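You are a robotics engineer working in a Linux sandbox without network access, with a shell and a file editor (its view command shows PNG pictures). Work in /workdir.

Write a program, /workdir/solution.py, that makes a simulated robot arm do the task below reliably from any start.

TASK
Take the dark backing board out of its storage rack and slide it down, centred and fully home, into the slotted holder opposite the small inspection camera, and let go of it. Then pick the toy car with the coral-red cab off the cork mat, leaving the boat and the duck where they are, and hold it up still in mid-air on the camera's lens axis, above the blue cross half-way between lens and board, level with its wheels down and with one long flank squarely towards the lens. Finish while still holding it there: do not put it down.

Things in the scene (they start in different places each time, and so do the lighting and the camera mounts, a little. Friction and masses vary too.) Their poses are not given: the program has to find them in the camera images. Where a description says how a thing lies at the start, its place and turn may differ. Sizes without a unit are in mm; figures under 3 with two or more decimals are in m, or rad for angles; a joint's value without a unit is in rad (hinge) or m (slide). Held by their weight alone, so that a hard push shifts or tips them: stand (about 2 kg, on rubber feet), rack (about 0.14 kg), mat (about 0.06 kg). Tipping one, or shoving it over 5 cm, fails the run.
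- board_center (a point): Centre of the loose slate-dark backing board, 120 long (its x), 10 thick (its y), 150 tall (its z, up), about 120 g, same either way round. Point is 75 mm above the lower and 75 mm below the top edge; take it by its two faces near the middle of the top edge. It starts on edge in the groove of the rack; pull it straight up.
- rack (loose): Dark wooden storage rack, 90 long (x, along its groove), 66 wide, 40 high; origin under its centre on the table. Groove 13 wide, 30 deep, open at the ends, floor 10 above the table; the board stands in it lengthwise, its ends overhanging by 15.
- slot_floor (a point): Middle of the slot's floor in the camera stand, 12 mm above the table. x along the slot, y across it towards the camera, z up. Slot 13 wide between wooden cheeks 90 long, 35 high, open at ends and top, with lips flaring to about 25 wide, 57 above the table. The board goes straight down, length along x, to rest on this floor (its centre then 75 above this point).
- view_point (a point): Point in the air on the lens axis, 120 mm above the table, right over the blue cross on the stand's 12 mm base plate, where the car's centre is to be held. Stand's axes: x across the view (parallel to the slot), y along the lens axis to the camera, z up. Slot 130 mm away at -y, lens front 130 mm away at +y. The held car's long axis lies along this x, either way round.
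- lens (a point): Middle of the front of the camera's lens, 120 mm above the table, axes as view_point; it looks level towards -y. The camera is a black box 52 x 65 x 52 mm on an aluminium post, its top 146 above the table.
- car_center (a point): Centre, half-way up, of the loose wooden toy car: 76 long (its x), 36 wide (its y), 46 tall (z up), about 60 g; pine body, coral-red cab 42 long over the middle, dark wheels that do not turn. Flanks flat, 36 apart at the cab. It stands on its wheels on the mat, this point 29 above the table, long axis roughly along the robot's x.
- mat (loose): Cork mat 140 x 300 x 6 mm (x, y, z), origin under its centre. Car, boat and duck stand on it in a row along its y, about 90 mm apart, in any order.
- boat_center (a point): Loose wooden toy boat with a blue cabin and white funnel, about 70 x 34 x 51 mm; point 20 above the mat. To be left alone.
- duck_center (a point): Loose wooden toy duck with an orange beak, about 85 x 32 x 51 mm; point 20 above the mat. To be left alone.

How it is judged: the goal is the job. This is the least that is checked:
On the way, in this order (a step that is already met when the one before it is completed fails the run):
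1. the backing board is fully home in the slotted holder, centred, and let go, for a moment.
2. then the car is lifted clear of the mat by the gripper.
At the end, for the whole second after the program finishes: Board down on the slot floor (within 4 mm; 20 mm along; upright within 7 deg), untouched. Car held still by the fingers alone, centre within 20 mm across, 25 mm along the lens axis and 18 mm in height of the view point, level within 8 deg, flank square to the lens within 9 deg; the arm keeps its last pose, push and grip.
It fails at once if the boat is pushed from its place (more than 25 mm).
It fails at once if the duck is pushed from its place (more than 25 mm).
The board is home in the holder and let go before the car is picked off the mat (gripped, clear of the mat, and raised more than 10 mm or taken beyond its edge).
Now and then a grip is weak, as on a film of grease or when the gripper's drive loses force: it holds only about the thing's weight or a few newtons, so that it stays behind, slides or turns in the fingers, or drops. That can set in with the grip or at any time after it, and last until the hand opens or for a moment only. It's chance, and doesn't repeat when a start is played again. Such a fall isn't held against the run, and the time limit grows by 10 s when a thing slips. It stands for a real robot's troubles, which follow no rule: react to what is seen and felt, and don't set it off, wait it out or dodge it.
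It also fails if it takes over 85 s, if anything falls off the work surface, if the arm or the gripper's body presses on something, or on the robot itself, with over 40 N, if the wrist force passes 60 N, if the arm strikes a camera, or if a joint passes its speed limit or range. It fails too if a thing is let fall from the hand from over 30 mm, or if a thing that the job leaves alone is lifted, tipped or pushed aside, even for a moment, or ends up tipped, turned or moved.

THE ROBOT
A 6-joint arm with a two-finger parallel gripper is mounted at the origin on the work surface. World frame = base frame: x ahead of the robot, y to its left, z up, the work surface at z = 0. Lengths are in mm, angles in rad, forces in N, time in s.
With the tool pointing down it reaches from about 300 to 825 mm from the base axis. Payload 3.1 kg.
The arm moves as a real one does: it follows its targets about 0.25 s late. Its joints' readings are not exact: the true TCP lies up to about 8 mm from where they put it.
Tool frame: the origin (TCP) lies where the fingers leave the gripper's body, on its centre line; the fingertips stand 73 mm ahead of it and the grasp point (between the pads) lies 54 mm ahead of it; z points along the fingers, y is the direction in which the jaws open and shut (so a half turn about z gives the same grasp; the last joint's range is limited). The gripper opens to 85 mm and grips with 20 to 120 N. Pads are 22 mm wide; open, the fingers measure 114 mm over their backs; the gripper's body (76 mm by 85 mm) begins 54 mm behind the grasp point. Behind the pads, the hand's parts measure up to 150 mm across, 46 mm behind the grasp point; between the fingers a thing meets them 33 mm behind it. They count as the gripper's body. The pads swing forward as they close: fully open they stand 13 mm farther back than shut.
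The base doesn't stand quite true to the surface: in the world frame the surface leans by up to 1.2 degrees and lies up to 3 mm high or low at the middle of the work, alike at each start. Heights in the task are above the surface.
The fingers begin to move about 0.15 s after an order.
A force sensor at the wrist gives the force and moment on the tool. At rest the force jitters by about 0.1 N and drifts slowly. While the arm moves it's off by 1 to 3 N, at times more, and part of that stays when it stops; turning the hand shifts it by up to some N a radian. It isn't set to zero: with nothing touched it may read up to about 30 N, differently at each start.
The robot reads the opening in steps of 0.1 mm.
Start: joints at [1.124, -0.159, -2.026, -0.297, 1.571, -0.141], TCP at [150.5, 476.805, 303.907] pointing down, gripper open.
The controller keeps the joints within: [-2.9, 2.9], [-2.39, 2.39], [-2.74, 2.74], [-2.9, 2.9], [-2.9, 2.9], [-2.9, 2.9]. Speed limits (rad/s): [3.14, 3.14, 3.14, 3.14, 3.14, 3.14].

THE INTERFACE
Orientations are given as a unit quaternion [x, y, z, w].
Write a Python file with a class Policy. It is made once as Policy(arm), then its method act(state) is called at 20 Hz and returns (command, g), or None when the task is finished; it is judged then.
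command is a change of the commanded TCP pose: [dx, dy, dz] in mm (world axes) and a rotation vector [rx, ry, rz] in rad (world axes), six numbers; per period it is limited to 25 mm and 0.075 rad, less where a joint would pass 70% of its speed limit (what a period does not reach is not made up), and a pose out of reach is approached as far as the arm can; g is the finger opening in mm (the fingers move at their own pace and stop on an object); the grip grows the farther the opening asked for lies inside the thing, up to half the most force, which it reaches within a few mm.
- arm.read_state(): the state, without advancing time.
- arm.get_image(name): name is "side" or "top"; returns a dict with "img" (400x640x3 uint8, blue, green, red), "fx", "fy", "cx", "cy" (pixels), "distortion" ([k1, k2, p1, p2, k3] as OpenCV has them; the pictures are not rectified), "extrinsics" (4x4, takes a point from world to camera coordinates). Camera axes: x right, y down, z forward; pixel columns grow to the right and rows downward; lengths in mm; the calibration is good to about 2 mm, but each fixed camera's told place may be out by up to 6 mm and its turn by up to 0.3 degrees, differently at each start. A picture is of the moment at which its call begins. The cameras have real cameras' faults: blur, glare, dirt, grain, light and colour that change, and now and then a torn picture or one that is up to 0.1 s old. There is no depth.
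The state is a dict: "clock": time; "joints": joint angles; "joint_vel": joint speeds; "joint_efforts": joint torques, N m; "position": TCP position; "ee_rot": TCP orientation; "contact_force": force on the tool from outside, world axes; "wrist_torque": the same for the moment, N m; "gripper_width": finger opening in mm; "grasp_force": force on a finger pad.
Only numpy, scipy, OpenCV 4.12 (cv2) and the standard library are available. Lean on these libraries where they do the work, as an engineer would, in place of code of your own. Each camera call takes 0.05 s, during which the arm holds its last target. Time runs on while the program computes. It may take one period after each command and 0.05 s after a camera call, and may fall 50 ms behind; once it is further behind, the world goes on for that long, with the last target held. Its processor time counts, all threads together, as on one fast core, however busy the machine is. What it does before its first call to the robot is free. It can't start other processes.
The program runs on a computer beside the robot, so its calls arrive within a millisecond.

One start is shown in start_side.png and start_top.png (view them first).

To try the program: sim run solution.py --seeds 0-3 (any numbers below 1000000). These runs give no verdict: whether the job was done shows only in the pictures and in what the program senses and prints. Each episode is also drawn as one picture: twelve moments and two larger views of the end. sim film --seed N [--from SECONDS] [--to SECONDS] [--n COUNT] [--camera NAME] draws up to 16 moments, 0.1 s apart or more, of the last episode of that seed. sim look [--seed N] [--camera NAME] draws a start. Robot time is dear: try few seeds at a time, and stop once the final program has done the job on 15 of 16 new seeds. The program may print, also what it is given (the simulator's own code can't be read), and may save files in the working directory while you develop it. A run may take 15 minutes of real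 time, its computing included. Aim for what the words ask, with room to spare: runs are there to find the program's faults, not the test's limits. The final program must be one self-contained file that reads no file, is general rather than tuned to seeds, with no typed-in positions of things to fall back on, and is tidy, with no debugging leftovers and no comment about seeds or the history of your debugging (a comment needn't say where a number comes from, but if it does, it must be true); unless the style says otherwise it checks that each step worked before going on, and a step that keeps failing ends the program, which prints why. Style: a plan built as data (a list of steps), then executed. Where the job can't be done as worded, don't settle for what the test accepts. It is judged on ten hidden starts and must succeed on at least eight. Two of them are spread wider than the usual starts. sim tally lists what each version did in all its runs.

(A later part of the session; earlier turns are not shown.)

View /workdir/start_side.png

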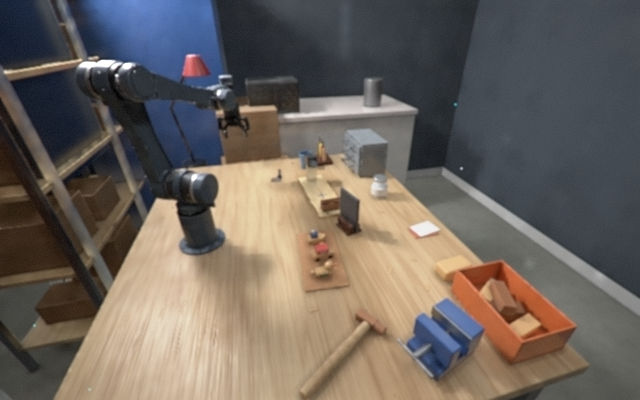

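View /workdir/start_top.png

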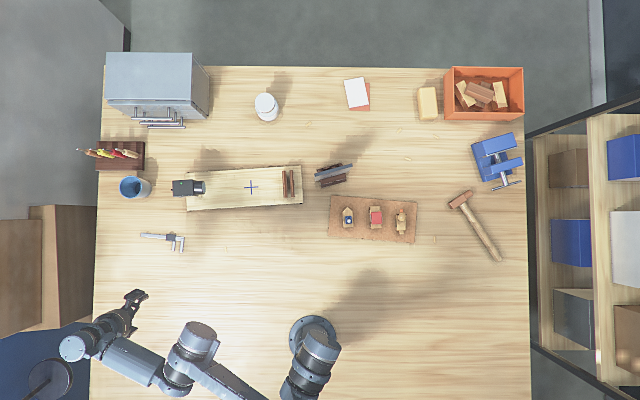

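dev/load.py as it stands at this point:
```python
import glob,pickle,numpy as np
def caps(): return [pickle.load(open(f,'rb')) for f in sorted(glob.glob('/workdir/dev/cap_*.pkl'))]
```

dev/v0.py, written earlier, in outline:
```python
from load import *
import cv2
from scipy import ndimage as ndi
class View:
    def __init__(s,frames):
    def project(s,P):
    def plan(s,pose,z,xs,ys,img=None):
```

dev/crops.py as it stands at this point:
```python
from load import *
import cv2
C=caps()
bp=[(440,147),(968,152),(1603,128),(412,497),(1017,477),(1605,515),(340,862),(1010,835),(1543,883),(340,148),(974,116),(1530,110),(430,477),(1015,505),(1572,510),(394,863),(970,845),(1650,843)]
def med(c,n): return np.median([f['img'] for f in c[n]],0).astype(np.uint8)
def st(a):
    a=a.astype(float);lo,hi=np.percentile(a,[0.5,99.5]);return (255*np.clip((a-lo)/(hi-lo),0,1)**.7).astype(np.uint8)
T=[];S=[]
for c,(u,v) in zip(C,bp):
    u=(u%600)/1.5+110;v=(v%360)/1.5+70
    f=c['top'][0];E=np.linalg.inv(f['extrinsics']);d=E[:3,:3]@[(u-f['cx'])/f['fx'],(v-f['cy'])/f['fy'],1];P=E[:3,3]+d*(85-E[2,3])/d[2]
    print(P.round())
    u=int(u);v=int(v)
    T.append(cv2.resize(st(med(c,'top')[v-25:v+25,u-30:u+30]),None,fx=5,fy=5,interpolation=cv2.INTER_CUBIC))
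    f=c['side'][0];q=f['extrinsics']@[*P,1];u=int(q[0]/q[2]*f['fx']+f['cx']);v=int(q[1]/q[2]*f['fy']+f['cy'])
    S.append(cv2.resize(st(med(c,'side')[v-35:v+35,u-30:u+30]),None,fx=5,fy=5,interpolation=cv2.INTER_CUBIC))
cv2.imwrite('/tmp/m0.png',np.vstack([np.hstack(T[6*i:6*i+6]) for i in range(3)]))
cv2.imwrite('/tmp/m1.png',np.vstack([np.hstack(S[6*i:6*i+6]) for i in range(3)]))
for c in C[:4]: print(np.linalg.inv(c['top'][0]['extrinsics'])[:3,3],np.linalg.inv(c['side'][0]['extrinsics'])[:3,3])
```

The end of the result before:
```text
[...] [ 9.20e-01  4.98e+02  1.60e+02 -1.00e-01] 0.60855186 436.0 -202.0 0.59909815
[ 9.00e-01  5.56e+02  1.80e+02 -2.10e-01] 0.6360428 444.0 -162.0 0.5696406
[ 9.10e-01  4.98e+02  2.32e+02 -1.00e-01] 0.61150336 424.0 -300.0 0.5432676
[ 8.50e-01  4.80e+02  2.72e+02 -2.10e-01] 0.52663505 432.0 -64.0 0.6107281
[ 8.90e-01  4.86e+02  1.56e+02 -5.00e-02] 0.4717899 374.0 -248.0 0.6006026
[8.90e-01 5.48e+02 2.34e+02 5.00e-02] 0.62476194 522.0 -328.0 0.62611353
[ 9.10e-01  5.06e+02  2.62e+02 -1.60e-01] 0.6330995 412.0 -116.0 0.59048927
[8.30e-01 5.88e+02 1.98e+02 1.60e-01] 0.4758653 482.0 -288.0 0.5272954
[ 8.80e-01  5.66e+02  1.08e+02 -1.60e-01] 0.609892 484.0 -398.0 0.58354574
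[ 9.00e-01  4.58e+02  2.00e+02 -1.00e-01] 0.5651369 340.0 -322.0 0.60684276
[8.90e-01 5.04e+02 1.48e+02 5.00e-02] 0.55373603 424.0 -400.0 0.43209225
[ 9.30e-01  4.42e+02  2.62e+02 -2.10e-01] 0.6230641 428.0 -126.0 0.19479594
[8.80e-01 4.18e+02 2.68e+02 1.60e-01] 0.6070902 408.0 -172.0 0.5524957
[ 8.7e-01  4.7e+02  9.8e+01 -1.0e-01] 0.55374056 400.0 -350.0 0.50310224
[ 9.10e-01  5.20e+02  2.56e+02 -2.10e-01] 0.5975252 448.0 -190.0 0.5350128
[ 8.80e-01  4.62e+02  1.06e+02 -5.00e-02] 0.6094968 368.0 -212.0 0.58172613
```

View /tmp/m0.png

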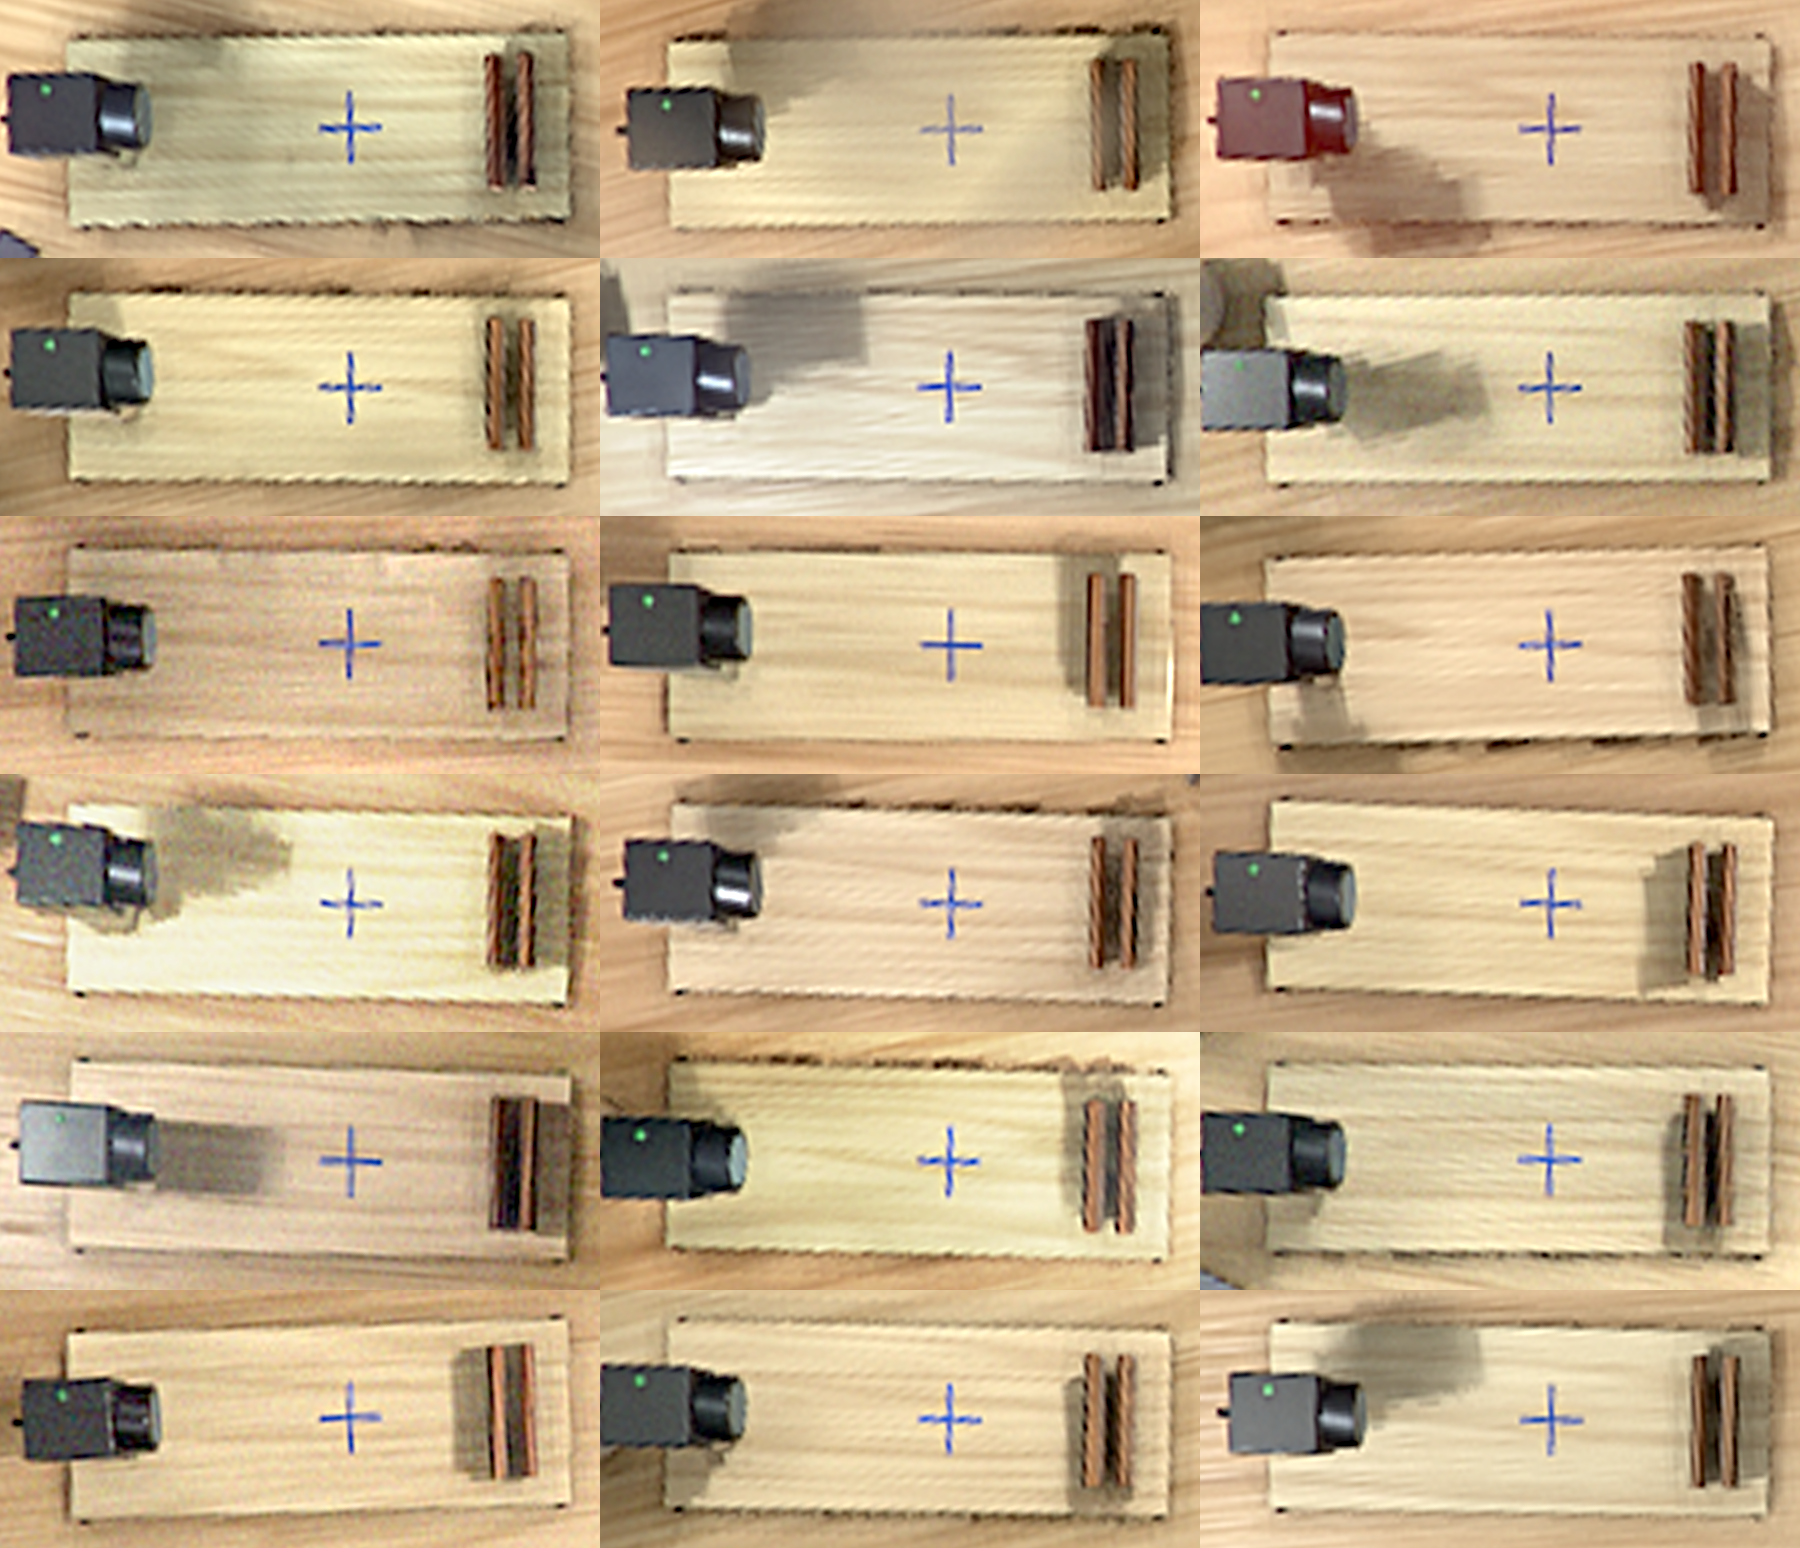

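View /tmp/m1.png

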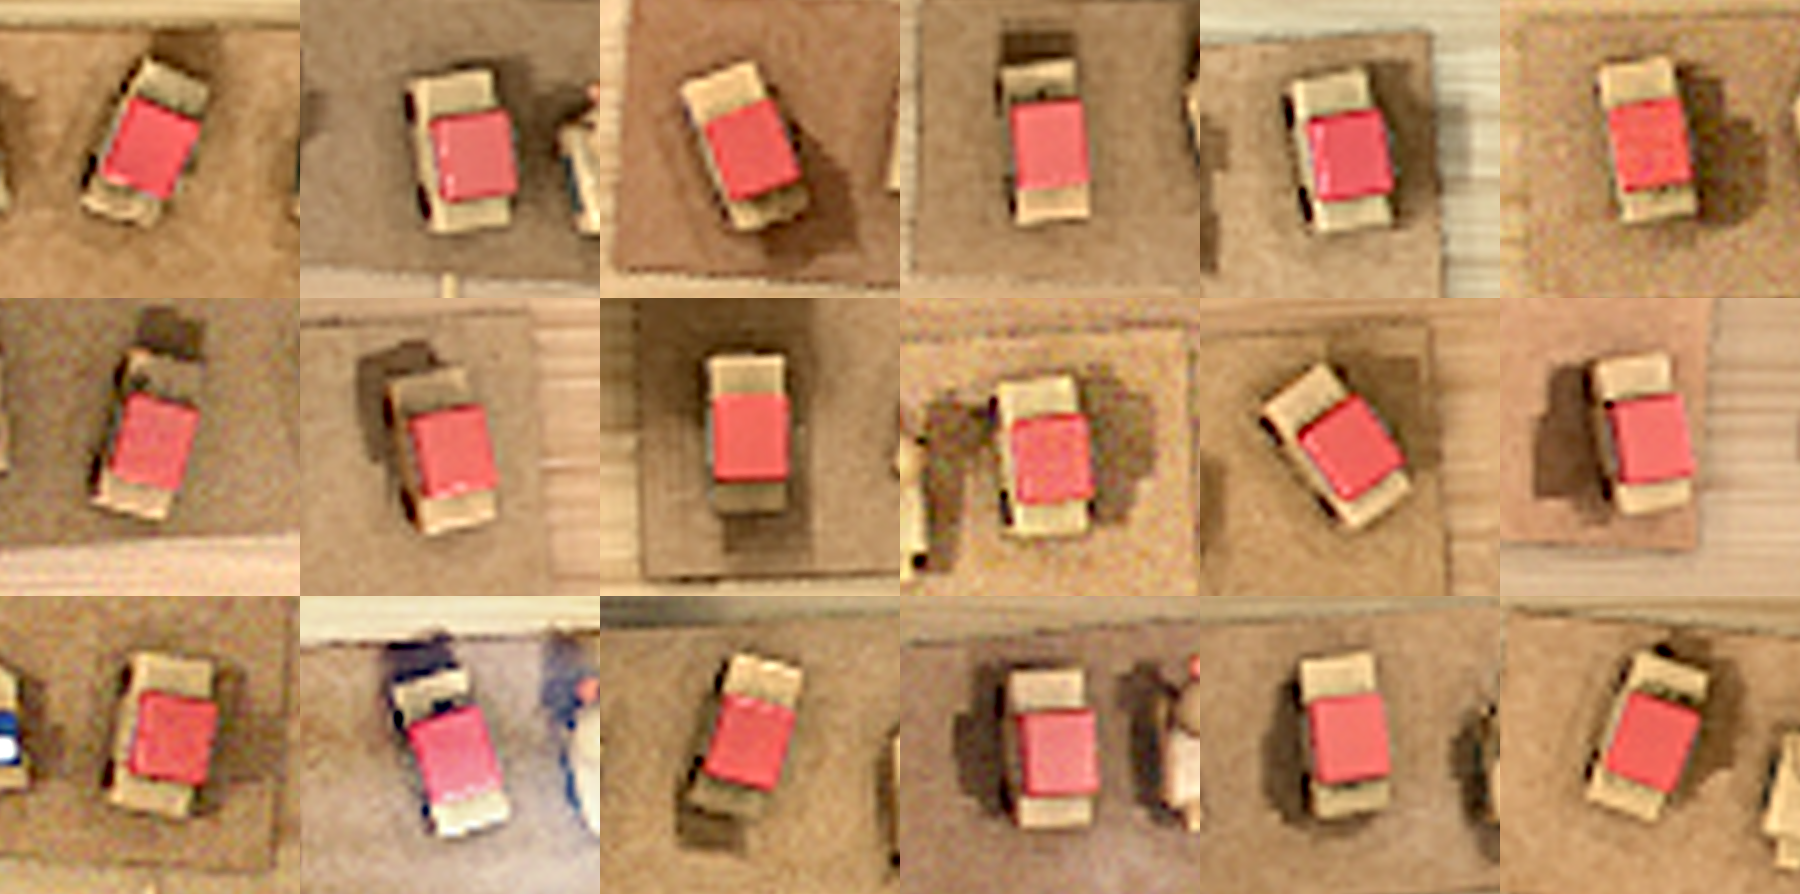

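```bash
cd /workdir/dev; cat > vis.py <<'E'
import cv2
import numpy as np
from scipy.optimize import least_squares

cv2.setNumThreads(1)

def turn(yaw):
    c, s = np.cos(yaw), np.sin(yaw)
    return np.array([[c, -s, 0], [s, c, 0], [0, 0, 1.0]])

BOX_FACES = {(0, 0): (0, 1, 3, 2), (0, 1): (4, 5, 7, 6), (1, 0): (0, 1, 5, 4),
             (1, 1): (2, 3, 7, 6), (2, 1): (1, 3, 7, 5)}

def box(x, y, z):
    return np.array([(a, b, c) for a in x for b in y for c in z], float)

BOARD_IN_RACK = [box((-45, 45), (-33, 33), (0, 10)), box((-45, 45), (-22, -6.5), (10, 40)),
                 box((-45, 45), (6.5, 22), (10, 40)), box((-60, 60), (-5, 5), (10, 160))]
CAB = [box((-21, 21), (-18, 18), (51, 52))]

class View:
    def __init__(self, frames):
        f = frames[0]
        self.img = np.median([g["img"] for g in frames], 0).astype(np.float32)
        self.log = np.log(self.img + 10)
        self.K = np.array([[f["fx"], 0, f["cx"]], [0, f["fy"], f["cy"]], [0, 0, 1]])
        self.dist = np.asarray(f["distortion"], float)
        self.R, self.t = f["extrinsics"][:3, :3], f["extrinsics"][:3, 3]
        self.eye = -self.R.T @ self.t

    def project(self, points):
        q = np.asarray(points, float) @ self.R.T + self.t
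        x, y = q[..., 0] / q[..., 2], q[..., 1] / q[..., 2]
        k1, k2, p1, p2, k3 = self.dist
        r = x * x + y * y
        a = 1 + r * (k1 + r * (k2 + r * k3))
        u = x * a + 2 * p1 * x * y + p2 * (r + 2 * x * x)
        v = y * a + p1 * (r + 2 * y * y) + 2 * p2 * x * y
        return np.stack([self.K[0, 0] * u + self.K[0, 2], self.K[1, 1] * v + self.K[1, 2]], -1)

    def locate(self, pixel, z):
        n = cv2.undistortPoints(np.array([[pixel]], float), self.K, self.dist).ravel()
        ray = self.R.T @ [*n, 1]
        return self.eye + ray * (z - self.eye[2]) / ray[2]

    def plan(self, image, pose, z, xs, ys):
        X, Y = np.meshgrid(xs, ys, indexing="ij")
        uv = self.project(place(np.stack([X, Y, np.full(X.shape, z)], -1), pose))
        return cv2.remap(image, uv.astype(np.float32), None, cv2.INTER_LINEAR, borderMode=cv2.BORDER_REPLICATE)

    def window(self, model, pose, margin):
        uv = self.project(place(np.vstack(model), pose))
        lo = np.maximum(np.floor(uv.min(0)) - margin, 0).astype(int)
        hi = np.minimum(np.ceil(uv.max(0)) + margin + 1, self.img.shape[1::-1]).astype(int)
        return np.s_[lo[1]:hi[1], lo[0]:hi[0]]

    def render(self, model, pose, win, fine=6):
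        """Share of each pixel of the window covered by each visible face."""
        h, w = win[0].stop - win[0].start, win[1].stop - win[1].start
        eye = turn(-pose[2]) @ (self.eye - [pose[0], pose[1], 0])
        labels = np.zeros((h * fine, w * fine), np.uint8)
        n = 0
        for part in sorted(model, key=lambda b: (b[0, 2], -abs(b[:, 1].mean() - eye[1]))):
            uv = (self.project(place(part, pose)) - (win[1].start, win[0].start) + 0.5) * fine - 0.5
            for (axis, side), corners in BOX_FACES.items():
                if (eye[axis] > part[corners[0], axis]) == side:
                    n += 1
                    cv2.fillConvexPoly(labels, np.rint(uv[list(corners)] * 16).astype(np.int32), n, shift=4)
        return np.array([cv2.GaussianBlur(cv2.resize(cv2.compare(labels, k, cv2.CMP_EQ), (w, h), interpolation=cv2.INTER_AREA).astype(np.float32), (3, 3), 0.45)
                         for k in range(1, n + 1)]) / 255

    def fit(self, image, model, pose, margin=3):
        win = self.window(model, pose, margin)
        cover = self.render(model, pose, win).sum(0)
        near = cv2.dilate((cover > 0.3).astype(np.uint8), cv2.getStructuringElement(cv2.MORPH_ELLIPSE, (2 * margin + 1,) * 2)) > 0
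        seen = image[win][near].reshape(near.sum(), -1).astype(float)
        rows, cols = np.nonzero(near)
        ground = np.array([np.ones(len(rows)), (rows - rows.mean()) / 20, (cols - cols.mean()) / 20])
        scale = np.array([1, 1, 1 / np.abs(np.vstack(model)[:, :2]).max()])
        def residual(d):
            faces = self.render(model, pose + d * scale, win)[:, near]
            A = np.vstack([faces, ground * (1 - faces.sum(0))])
            return (seen - A.T @ np.linalg.solve(A @ A.T + 1e-3 * np.eye(len(A)), A @ seen)).ravel()
        def slope(d):
            return np.array([residual(d + e) - residual(d - e) for e in 0.7 * np.eye(3)]).T / 1.4
        best = least_squares(residual, np.zeros(3), slope, x_scale=3.0, max_nfev=12, ftol=1e-3)
        return pose + best.x * scale, 1 - 2 * best.cost / ((seen - seen.mean(0)) ** 2).sum()

def place(points, pose):
    return points @ turn(pose[2]).T + [pose[0], pose[1], 0]

def peaks(score, size, count):
    found = np.argwhere((score == cv2.dilate(score, np.ones((size, size), np.uint8))) & (score > 0))
    return found[np.argsort(-score[tuple(found.T)])[:count]]

def in_reach(p):
    return p[0] > 200 and 280 < np.hypot(p[0], p[1]) < 830

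def match(view, image, model, pose, yaws, reach=8):
    best = (-1, None)
    for yaw in yaws:
        trial = np.array([pose[0], pose[1], yaw])
        win, wide = view.window(model, trial, 4), view.window(model, trial, 4 + reach)
        shape = view.render(model, trial, win, fine=2).sum(0)
        _, score, _, at = cv2.minMaxLoc(cv2.matchTemplate(image[wide], shape, cv2.TM_CCOEFF_NORMED))
        if score > best[0]:
            shift = np.add(at, (wide[1].start - win[1].start, wide[0].start - win[0].start))
            z = np.vstack(model)[:, 2].mean()
            best = score, np.array([*view.locate(view.project([*pose[:2], z]) + shift, z)[:2], yaw])
    return best

def find_board(view):
    red = view.log[..., 2]
    dark = cv2.morphologyEx(cv2.GaussianBlur(red, (0, 0), 1), cv2.MORPH_CLOSE, np.ones((45, 45), np.uint8)) - red
    spots = [view.locate((u, v), 60) for v, u in peaks(cv2.GaussianBlur(dark, (0, 0), 7), 15, 80)]
    found = [match(view, dark, BOARD_IN_RACK, p, np.radians(np.arange(0, 180, 10))) for p in spots if in_reach(p)]
    found.sort(key=lambda f: -f[0])
    pose, q = view.fit(view.img, BOARD_IN_RACK, found[0][1])
    return pose, q, [round(f[0],2) for f in found[:3]],len(found)
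E
cat > t1.py <<'E'
from vis import *
from load import *
from v0 import st
import time
def draw(v,model,pose,S=5,hw=(25,30)):
    c=v.project(place(np.vstack(model).mean(0),pose)).astype(int);o=c-(hw[1],hw[0])
    a=cv2.resize(st(v.img[o[1]:o[1]+2*hw[0],o[0]:o[0]+2*hw[1]]),None,fx=S,fy=S,interpolation=cv2.INTER_CUBIC)
    for b in model:
        uv=(v.project(place(b,pose))-o+.5)*S-.5
        cv2.polylines(a,[np.rint(uv[[1,3,7,5]]*16).astype(np.int32)],True,(0,255,0),1,cv2.LINE_AA,4)
    return a
if __name__=='__main__':
  T=[]
  for c in caps():
    v=View(c['top']);t=time.time();r=find_board(v);print(r[0][:2].round(1),np.degrees(r[0][2]).round(1),r[1:],round(time.time()-t,2))
    T.append(draw(v,BOARD_IN_RACK,r[0]))
  cv2.imwrite('/tmp/m0.png',np.vstack([np.hstack(T[6*i:6*i+6]) for i in range(3)]))
E
OMP_NUM_THREADS=1 python3 t1.py
```

View /tmp/m0.png

```text
[ 586.1 -285. ] 82.8 (np.float64(0.8821020335682519), [0.88, 0.75, 0.64], 17) 1.86
[ 583.5 -140.4] 108.3 (np.float64(0.8809088595669259), [0.92, 0.73, 0.7], 14) 1.72
[ 617.6 -189.9] 59.1 (np.float64(0.8850749062029339), [0.94, 0.76, 0.75], 16) 1.78
[ 624.  -218.6] 92.2 (np.float64(0.6987309100101979), [0.81, 0.68, 0.65], 20) 2.08
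[ 646.6 -243.3] 80.7 (np.float64(0.9041928062696586), [0.91, 0.73, 0.71], 17) 1.89
[ 582.1 -223.7] 70.5 (np.float64(0.8561572079947799), [0.92, 0.73, 0.63], 13) 1.72
[503.8 369. ] 82.0 (np.float64(0.6315286288930324), [0.79, 0.79, 0.62], 12) 1.62
[ 664.5 -236.6] 58.3 (np.float64(0.8838891234923283), [0.92, 0.72, 0.65], 14) 1.64
[560.2 -59.8] 101.6 (np.float64(0.8473417336080608), [0.82, 0.71, 0.7], 21) 2.31
[598.5 -74.6] 88.9 (np.float64(0.8207094392620055), [0.89, 0.71, 0.7], 13) 1.35
[ 641.8 -150.5] 109.7 (np.float64(0.8126308339233056), [0.88, 0.72, 0.67], 15) 1.62
[677.8 -52.3] 107.1 (np.float64(0.8605990117148814), [0.91, 0.7, 0.67], 21) 2.28
[ 658.5 -269.6] 91.8 (np.float64(0.8898555245284033), [0.92, 0.71, 0.65], 13) 1.64
[ 589.7 -226.1] 52.1 (np.float64(0.8647224267306314), [0.92, 0.71, 0.68], 14) 1.65
[ 559.2 -139.4] 95.4 (np.float64(0.704809310742187), [0.82, 0.75, 0.71], 18) 2.25
[ 609.  -181.6] 87.6 (np.float64(0.8198743875728296), [0.89, 0.79, 0.67], 22) 2.44
[ 632.2 -112.7] 110.5 (np.float64(0.8808457025289824), [0.92, 0.64, 0.62], 20) 2.1
[ 635.8 -288.8] 72.9 (np.float64(0.8474979484666703), [0.84, 0.71, 0.69], 18) 2.04
```

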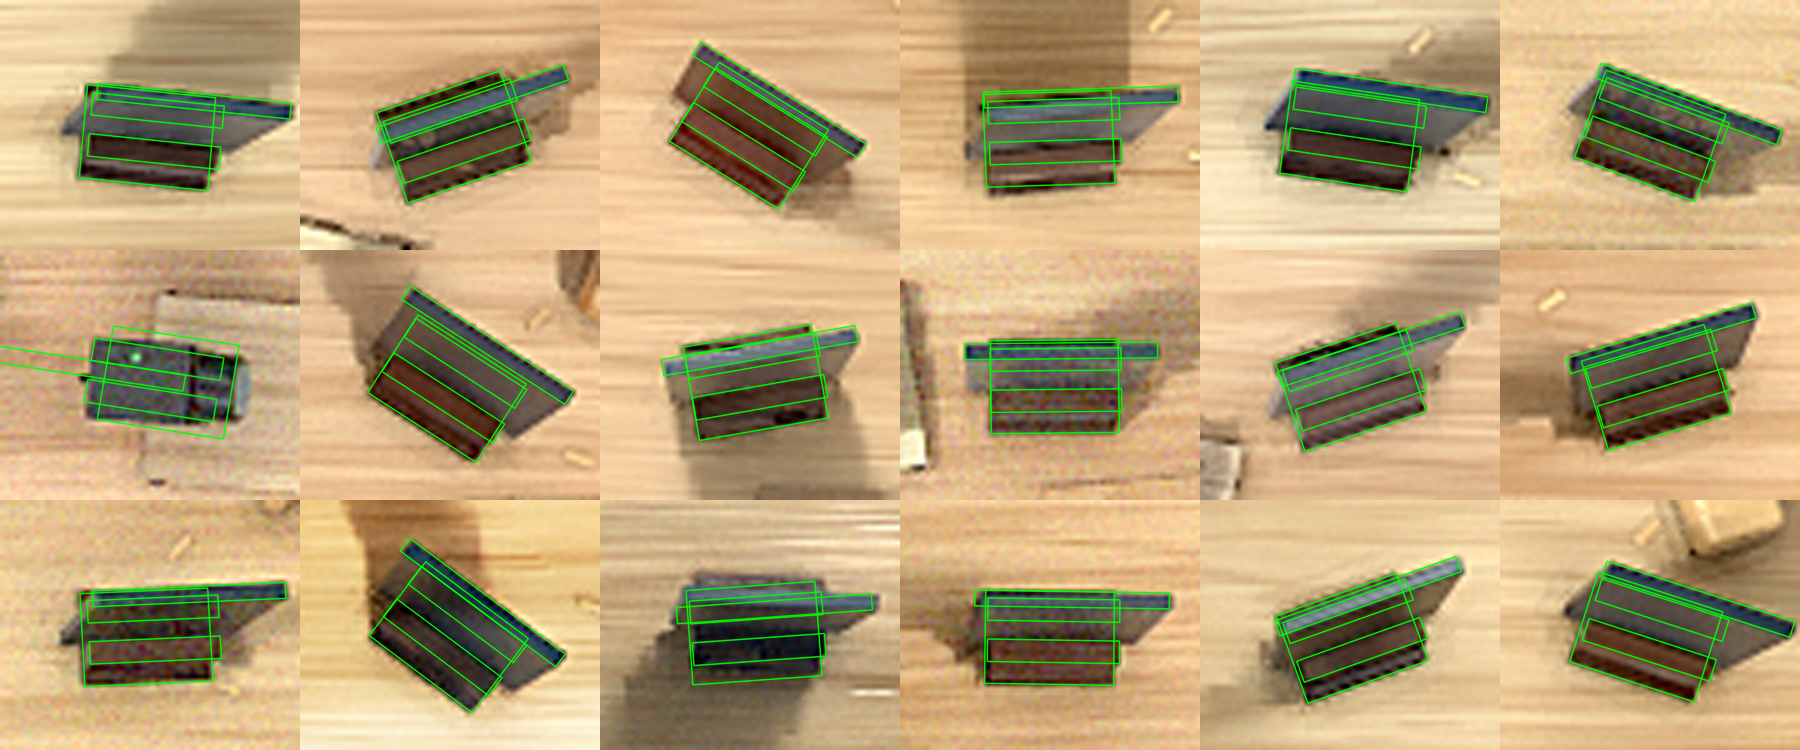

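```bash
cd /workdir/dev; python3 - <<'E'
s=open('vis.py').read()
a=s.index('    def fit(');b=s.index('def place(')
s=s[:a]+'''    def outline(self, model, pose, win):
        shape = np.zeros((win[0].stop - win[0].start, win[1].stop - win[1].start), np.uint8)
        for uv in self.project(place(np.array(model), pose)) - (win[1].start, win[0].start):
            cv2.fillConvexPoly(shape, cv2.convexHull(np.rint(uv * 16).astype(np.int32)), 1, shift=4)
        return shape

    def fit(self, image, model, pose, margin=3, detail=2.0):
        win = self.window(model, pose, margin + 3)
        near = cv2.dilate(self.outline(model, pose, win), disc(2 * margin + 1)) > 0
        seen = high_pass(image[win], detail)[near].reshape(near.sum(), -1).astype(float)
        scale = np.array([1, 1, 1 / np.abs(np.vstack(model)[:, :2]).max()])
        def residual(d):
            A = np.array([high_pass(f, detail)[near] for f in self.render(model, pose + d * scale, win)], float)
            return (seen - A.T @ np.linalg.solve(A @ A.T + 1e-3 * np.eye(len(A)), A @ seen)).ravel()
        def slope(d):
            return np.array([residual(d + e) - residual(d - e) for e in 0.7 * np.eye(3)]).T / 1.4
        best = least_squares(residual, np.zeros(3), slope, x_scale=3.0, max_nfev=14, ftol=1e-3)
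        return pose + best.x * scale, 1 - 2 * best.cost / (seen ** 2).sum()

def high_pass(image, sigma):
    return image - cv2.GaussianBlur(image, (0, 0), sigma)

def disc(size):
    return cv2.getStructuringElement(cv2.MORPH_ELLIPSE, (size, size))

'''+s[b:]
a=s.index('def match(')
s=s[:a]+'''def match(view, image, model, pose, yaws, reach=8):
    best = (-1, None)
    z = np.vstack(model)[:, 2].mean()
    for yaw in yaws:
        trial = np.array([pose[0], pose[1], yaw])
        win, wide = view.window(model, trial, 4), view.window(model, trial, 4 + reach)
        shape = high_pass(view.outline(model, trial, win).astype(np.float32), 4)
        _, score, _, at = cv2.minMaxLoc(cv2.matchTemplate(image[wide], shape, cv2.TM_CCOEFF_NORMED))
        if score > best[0]:
            shift = np.add(at, (wide[1].start - win[1].start, wide[0].start - win[0].start))
            best = score, np.array([*view.locate(view.project([*pose[:2], z]) + shift, z)[:2], yaw])
    return best

def find_board(view):
    red = view.log[..., 2]
    dark = cv2.morphologyEx(cv2.GaussianBlur(red, (0, 0), 1), cv2.MORPH_CLOSE, np.ones((45, 45), np.uint8)) - red
    spots = [view.locate((u, v), 60) for v, u in peaks(cv2.GaussianBlur(dark, (0, 0), 7), 15, 80)]
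    edges = high_pass(dark, 4)
    found = [match(view, edges, BOARD_IN_RACK, p, np.radians(np.arange(0, 180, 6))) for p in spots if in_reach(p)]
    found.sort(key=lambda f: -f[0])
    fits = [view.fit(view.log, BOARD_IN_RACK, f[1]) for f in found[:3]]
    pose,q=max(fits,key=lambda f:f[1])
    return pose, [round(float(f[1]),2) for f in fits], [round(f[0],2) for f in found[:3]],len(found)

CAR = [box((-38, 38), (-18, 18), (12, 34)), box((-21, 21), (-18, 18), (34, 52))]
def find_car(view):
    b, g, r = cv2.split(view.log)
    coral = r - g + 0.7 * (b - g)
    coral = coral - cv2.morphologyEx(cv2.GaussianBlur(coral, (0, 0), 1), cv2.MORPH_OPEN, np.ones((21, 21), np.uint8))
    spots = [view.locate((u, v), 52) for v, u in peaks(cv2.GaussianBlur(coral, (0, 0), 3), 11, 40)]
    edges = high_pass(coral, 4)
    found = [match(view, edges, CAB, p, np.radians(np.arange(-45, 45, 10)), 4) for p in spots if in_reach(p)]
    found.sort(key=lambda f: -f[0])
    pose,q=view.fit(coral, CAB, found[0][1],detail=4)
    r=[view.fit(view.log,CAR,pose+(0,0,k*np.pi/2)) for k in (0,1)]
    return pose,round(q,2),[round(f[0],2) for f in found[:3]],[(np.round((p-pose)*(1,1,57.3),1).tolist(),round(float(q),2)) for p,q in r]
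'''
open('vis.py','w').write(s)
E
cat >> t1.py <<'E'
  T=[]
  for c in caps():
    v=View(c['top']);t=time.time();r=find_car(v);print(r[0][:2].round(1),np.degrees(r[0][2]).round(1),r[1:],round(time.time()-t,2))
    T.append(draw(v,CAR,r[0],10,(12,15)))
  cv2.imwrite('/tmp/m1.png',np.vstack([np.hstack(T[6*i:6*i+6]) for i in range(3)]))
E
OMP_NUM_THREADS=1 python3 t1.py; python3 -c "
import cv2,numpy as np
cv2.imwrite('/tmp/m0.png',np.vstack([cv2.imread('/tmp/m0.png'),cv2.imread('/tmp/m1.png')]))"
```

View /tmp/m0.png

```text
[ 585.7 -285.3] 82.5 ([0.71, 0.17, 0.12], [0.71, 0.34, 0.27], 17) 3.48
[ 583.2 -140.3] 108.0 ([0.62, 0.21, 0.2], [0.65, 0.31, 0.28], 14) 2.98
[ 618.  -189.5] 59.3 ([0.63, 0.13, 0.08], [0.75, 0.38, 0.32], 16) 2.54
[ 619.5 -218.1] 97.0 ([0.53, 0.17, 0.1], [0.59, 0.29, 0.28], 20) 3.09
[ 646.4 -243.2] 80.3 ([0.7, 0.08, 0.15], [0.63, 0.35, 0.35], 17) 3.13
[ 582.1 -223.5] 70.6 ([0.61, 0.06, 0.13], [0.61, 0.29, 0.28], 13) 3.23
[607.4 -77.3] 71.8 ([0.51, 0.1, 0.03], [0.53, 0.31, 0.24], 12) 1.92
[ 664.7 -236.7] 58.1 ([0.67, 0.08, 0.04], [0.67, 0.32, 0.27], 14) 2.52
[559.7 -59.3] 101.4 ([0.49, 0.09, 0.05], [0.57, 0.31, 0.3], 21) 2.87
[598.1 -74.5] 88.3 ([0.52, 0.14, 0.17], [0.66, 0.33, 0.33], 13) 2.04
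[ 641.2 -150.8] 109.2 ([0.61, 0.09, 0.15], [0.61, 0.33, 0.31], 15) 2.59
[678.1 -52.7] 106.7 ([0.65, 0.09, 0.27], [0.67, 0.29, 0.28], 21) 2.8
[ 658.7 -269.5] 91.9 ([0.63, 0.16, 0.06], [0.66, 0.35, 0.25], 13) 2.22
[ 589.8 -226.3] 52.5 ([0.65, 0.17, 0.14], [0.72, 0.32, 0.27], 14) 2.71
[ 566.5 -141.4] 88.4 ([0.48, 0.09, 0.06], [0.61, 0.35, 0.31], 18) 2.69
[ 609.5 -182.1] 87.8 ([0.54, 0.15, 0.32], [0.67, 0.36, 0.27], 22) 3.04
[ 632.2 -113.1] 110.7 ([0.63, 0.09, 0.06], [0.65, 0.31, 0.28], 20) 3.45
[ 635.5 -288.9] 72.5 ([0.75, 0.06, 0.28], [0.65, 0.31, 0.28], 18) 2.59
[ 404.2 -205.3] -25.3 (np.float64(0.92), [0.74, 0.46, 0.45], [([1.8, -1.0, 2.6], 0.48), ([0.2, 0.4, 97.0], 0.19)]) 0.57
[ 411.5 -411. ] 7.7 (np.float64(0.78), [0.65, 0.32, 0.24], [([1.4, 0.7, 0.7], 0.57), ([0.2, -1.2, 92.3], 0.15)]) 0.47
[ 435.1 -202.8] 21.1 (np.float64(0.9), [0.72, 0.54, 0.46], [([2.3, 1.6, -0.1], 0.55), ([-1.1, 1.4, 90.8], 0.19)]) 0.63
[ 446.6 -161.3] 6.2 (np.float64(0.91), [0.74, 0.47, 0.32], [([2.2, -0.2, 0.8], 0.44), ([0.5, -0.8, 88.6], 0.09)]) 0.26
[ 421.2 -299.9] 8.8 (np.float64(0.87), [0.68, 0.53, 0.38], [([0.6, 0.5, 1.5], 0.56), ([-0.5, 2.6, 93.5], 0.23)]) 0.46
[434.1 -64.4] 10.8 (np.float64(0.83), [0.66, 0.15], [([2.2, 1.5, -1.2], 0.5), ([0.3, 0.6, 91.0], 0.09)]) 0.27
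[ 377.2 -249.2] -15.0 (np.float64(0.8), [0.65], [([2.0, -1.2, 0.5], 0.47), ([-2.2, -0.3, 89.2], 0.17)]) 0.24
[ 520.1 -329.2] 11.3 (np.float64(0.76), [0.68, 0.42, 0.37], [([1.9, 0.7, 1.4], 0.44), ([-0.1, 1.6, 90.9], 0.12)]) 0.43
[ 416.  -116.5] 0.9 (np.float64(0.93), [0.75, 0.49, 0.42], [([2.6, 1.2, 0.8], 0.5), ([0.1, 0.1, 88.2], 0.16)]) 0.39
[ 476.7 -289.9] 7.0 (np.float64(0.7), [0.6, 0.12], [([1.2, 1.9, -0.6], 0.46), ([-0.2, -1.3, 91.4], 0.1)]) 0.38
[ 483.8 -397.9] 36.1 (np.float64(0.88), [0.76, 0.36, 0.28], [([-0.0, 0.5, -0.5], 0.51), ([-2.1, 2.2, 90.7], 0.23)]) 0.46
[ 344.4 -322.4] 8.7 (np.float64(0.87), [0.7, 0.44, 0.34], [([0.2, 0.7, 1.2], 0.41), ([0.5, -1.0, 89.9], 0.18)]) 0.38
[ 426.9 -410.2] -11.3 (np.float64(0.78), [0.65, 0.31, 0.21], [([2.1, 0.0, 1.3], 0.56), ([0.1, -0.2, 89.3], 0.12)]) 0.4
[ 423.6 -128.1] 16.9 (np.float64(0.83), [0.72, 0.54, 0.4], [([1.3, 0.5, 0.6], 0.47), ([1.5, -1.1, 89.1], 0.09)]) 0.39
[ 409.5 -171.3] -15.7 (np.float64(0.9), [0.69, 0.37], [([1.5, -0.7, -0.9], 0.46), ([-0.3, -1.6, 87.8], 0.13)]) 0.48
[ 396.7 -354.3] 5.7 (np.float64(0.75), [0.66, 0.35, 0.3], [([0.6, 0.9, -1.4], 0.42), ([0.4, 0.2, 89.7], 0.13)]) 0.37
[ 451.2 -189.1] 5.8 (np.float64(0.87), [0.72, 0.45, 0.39], [([0.7, 0.1, -0.1], 0.54), ([-0.2, 0.1, 90.7], 0.17)]) 0.32
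[ 370.1 -212.7] -19.7 (np.float64(0.91), [0.68, 0.35, 0.34], [([1.1, -0.3, -0.2], 0.47), ([0.5, 1.3, 92.4], 0.19)]) 0.36
```

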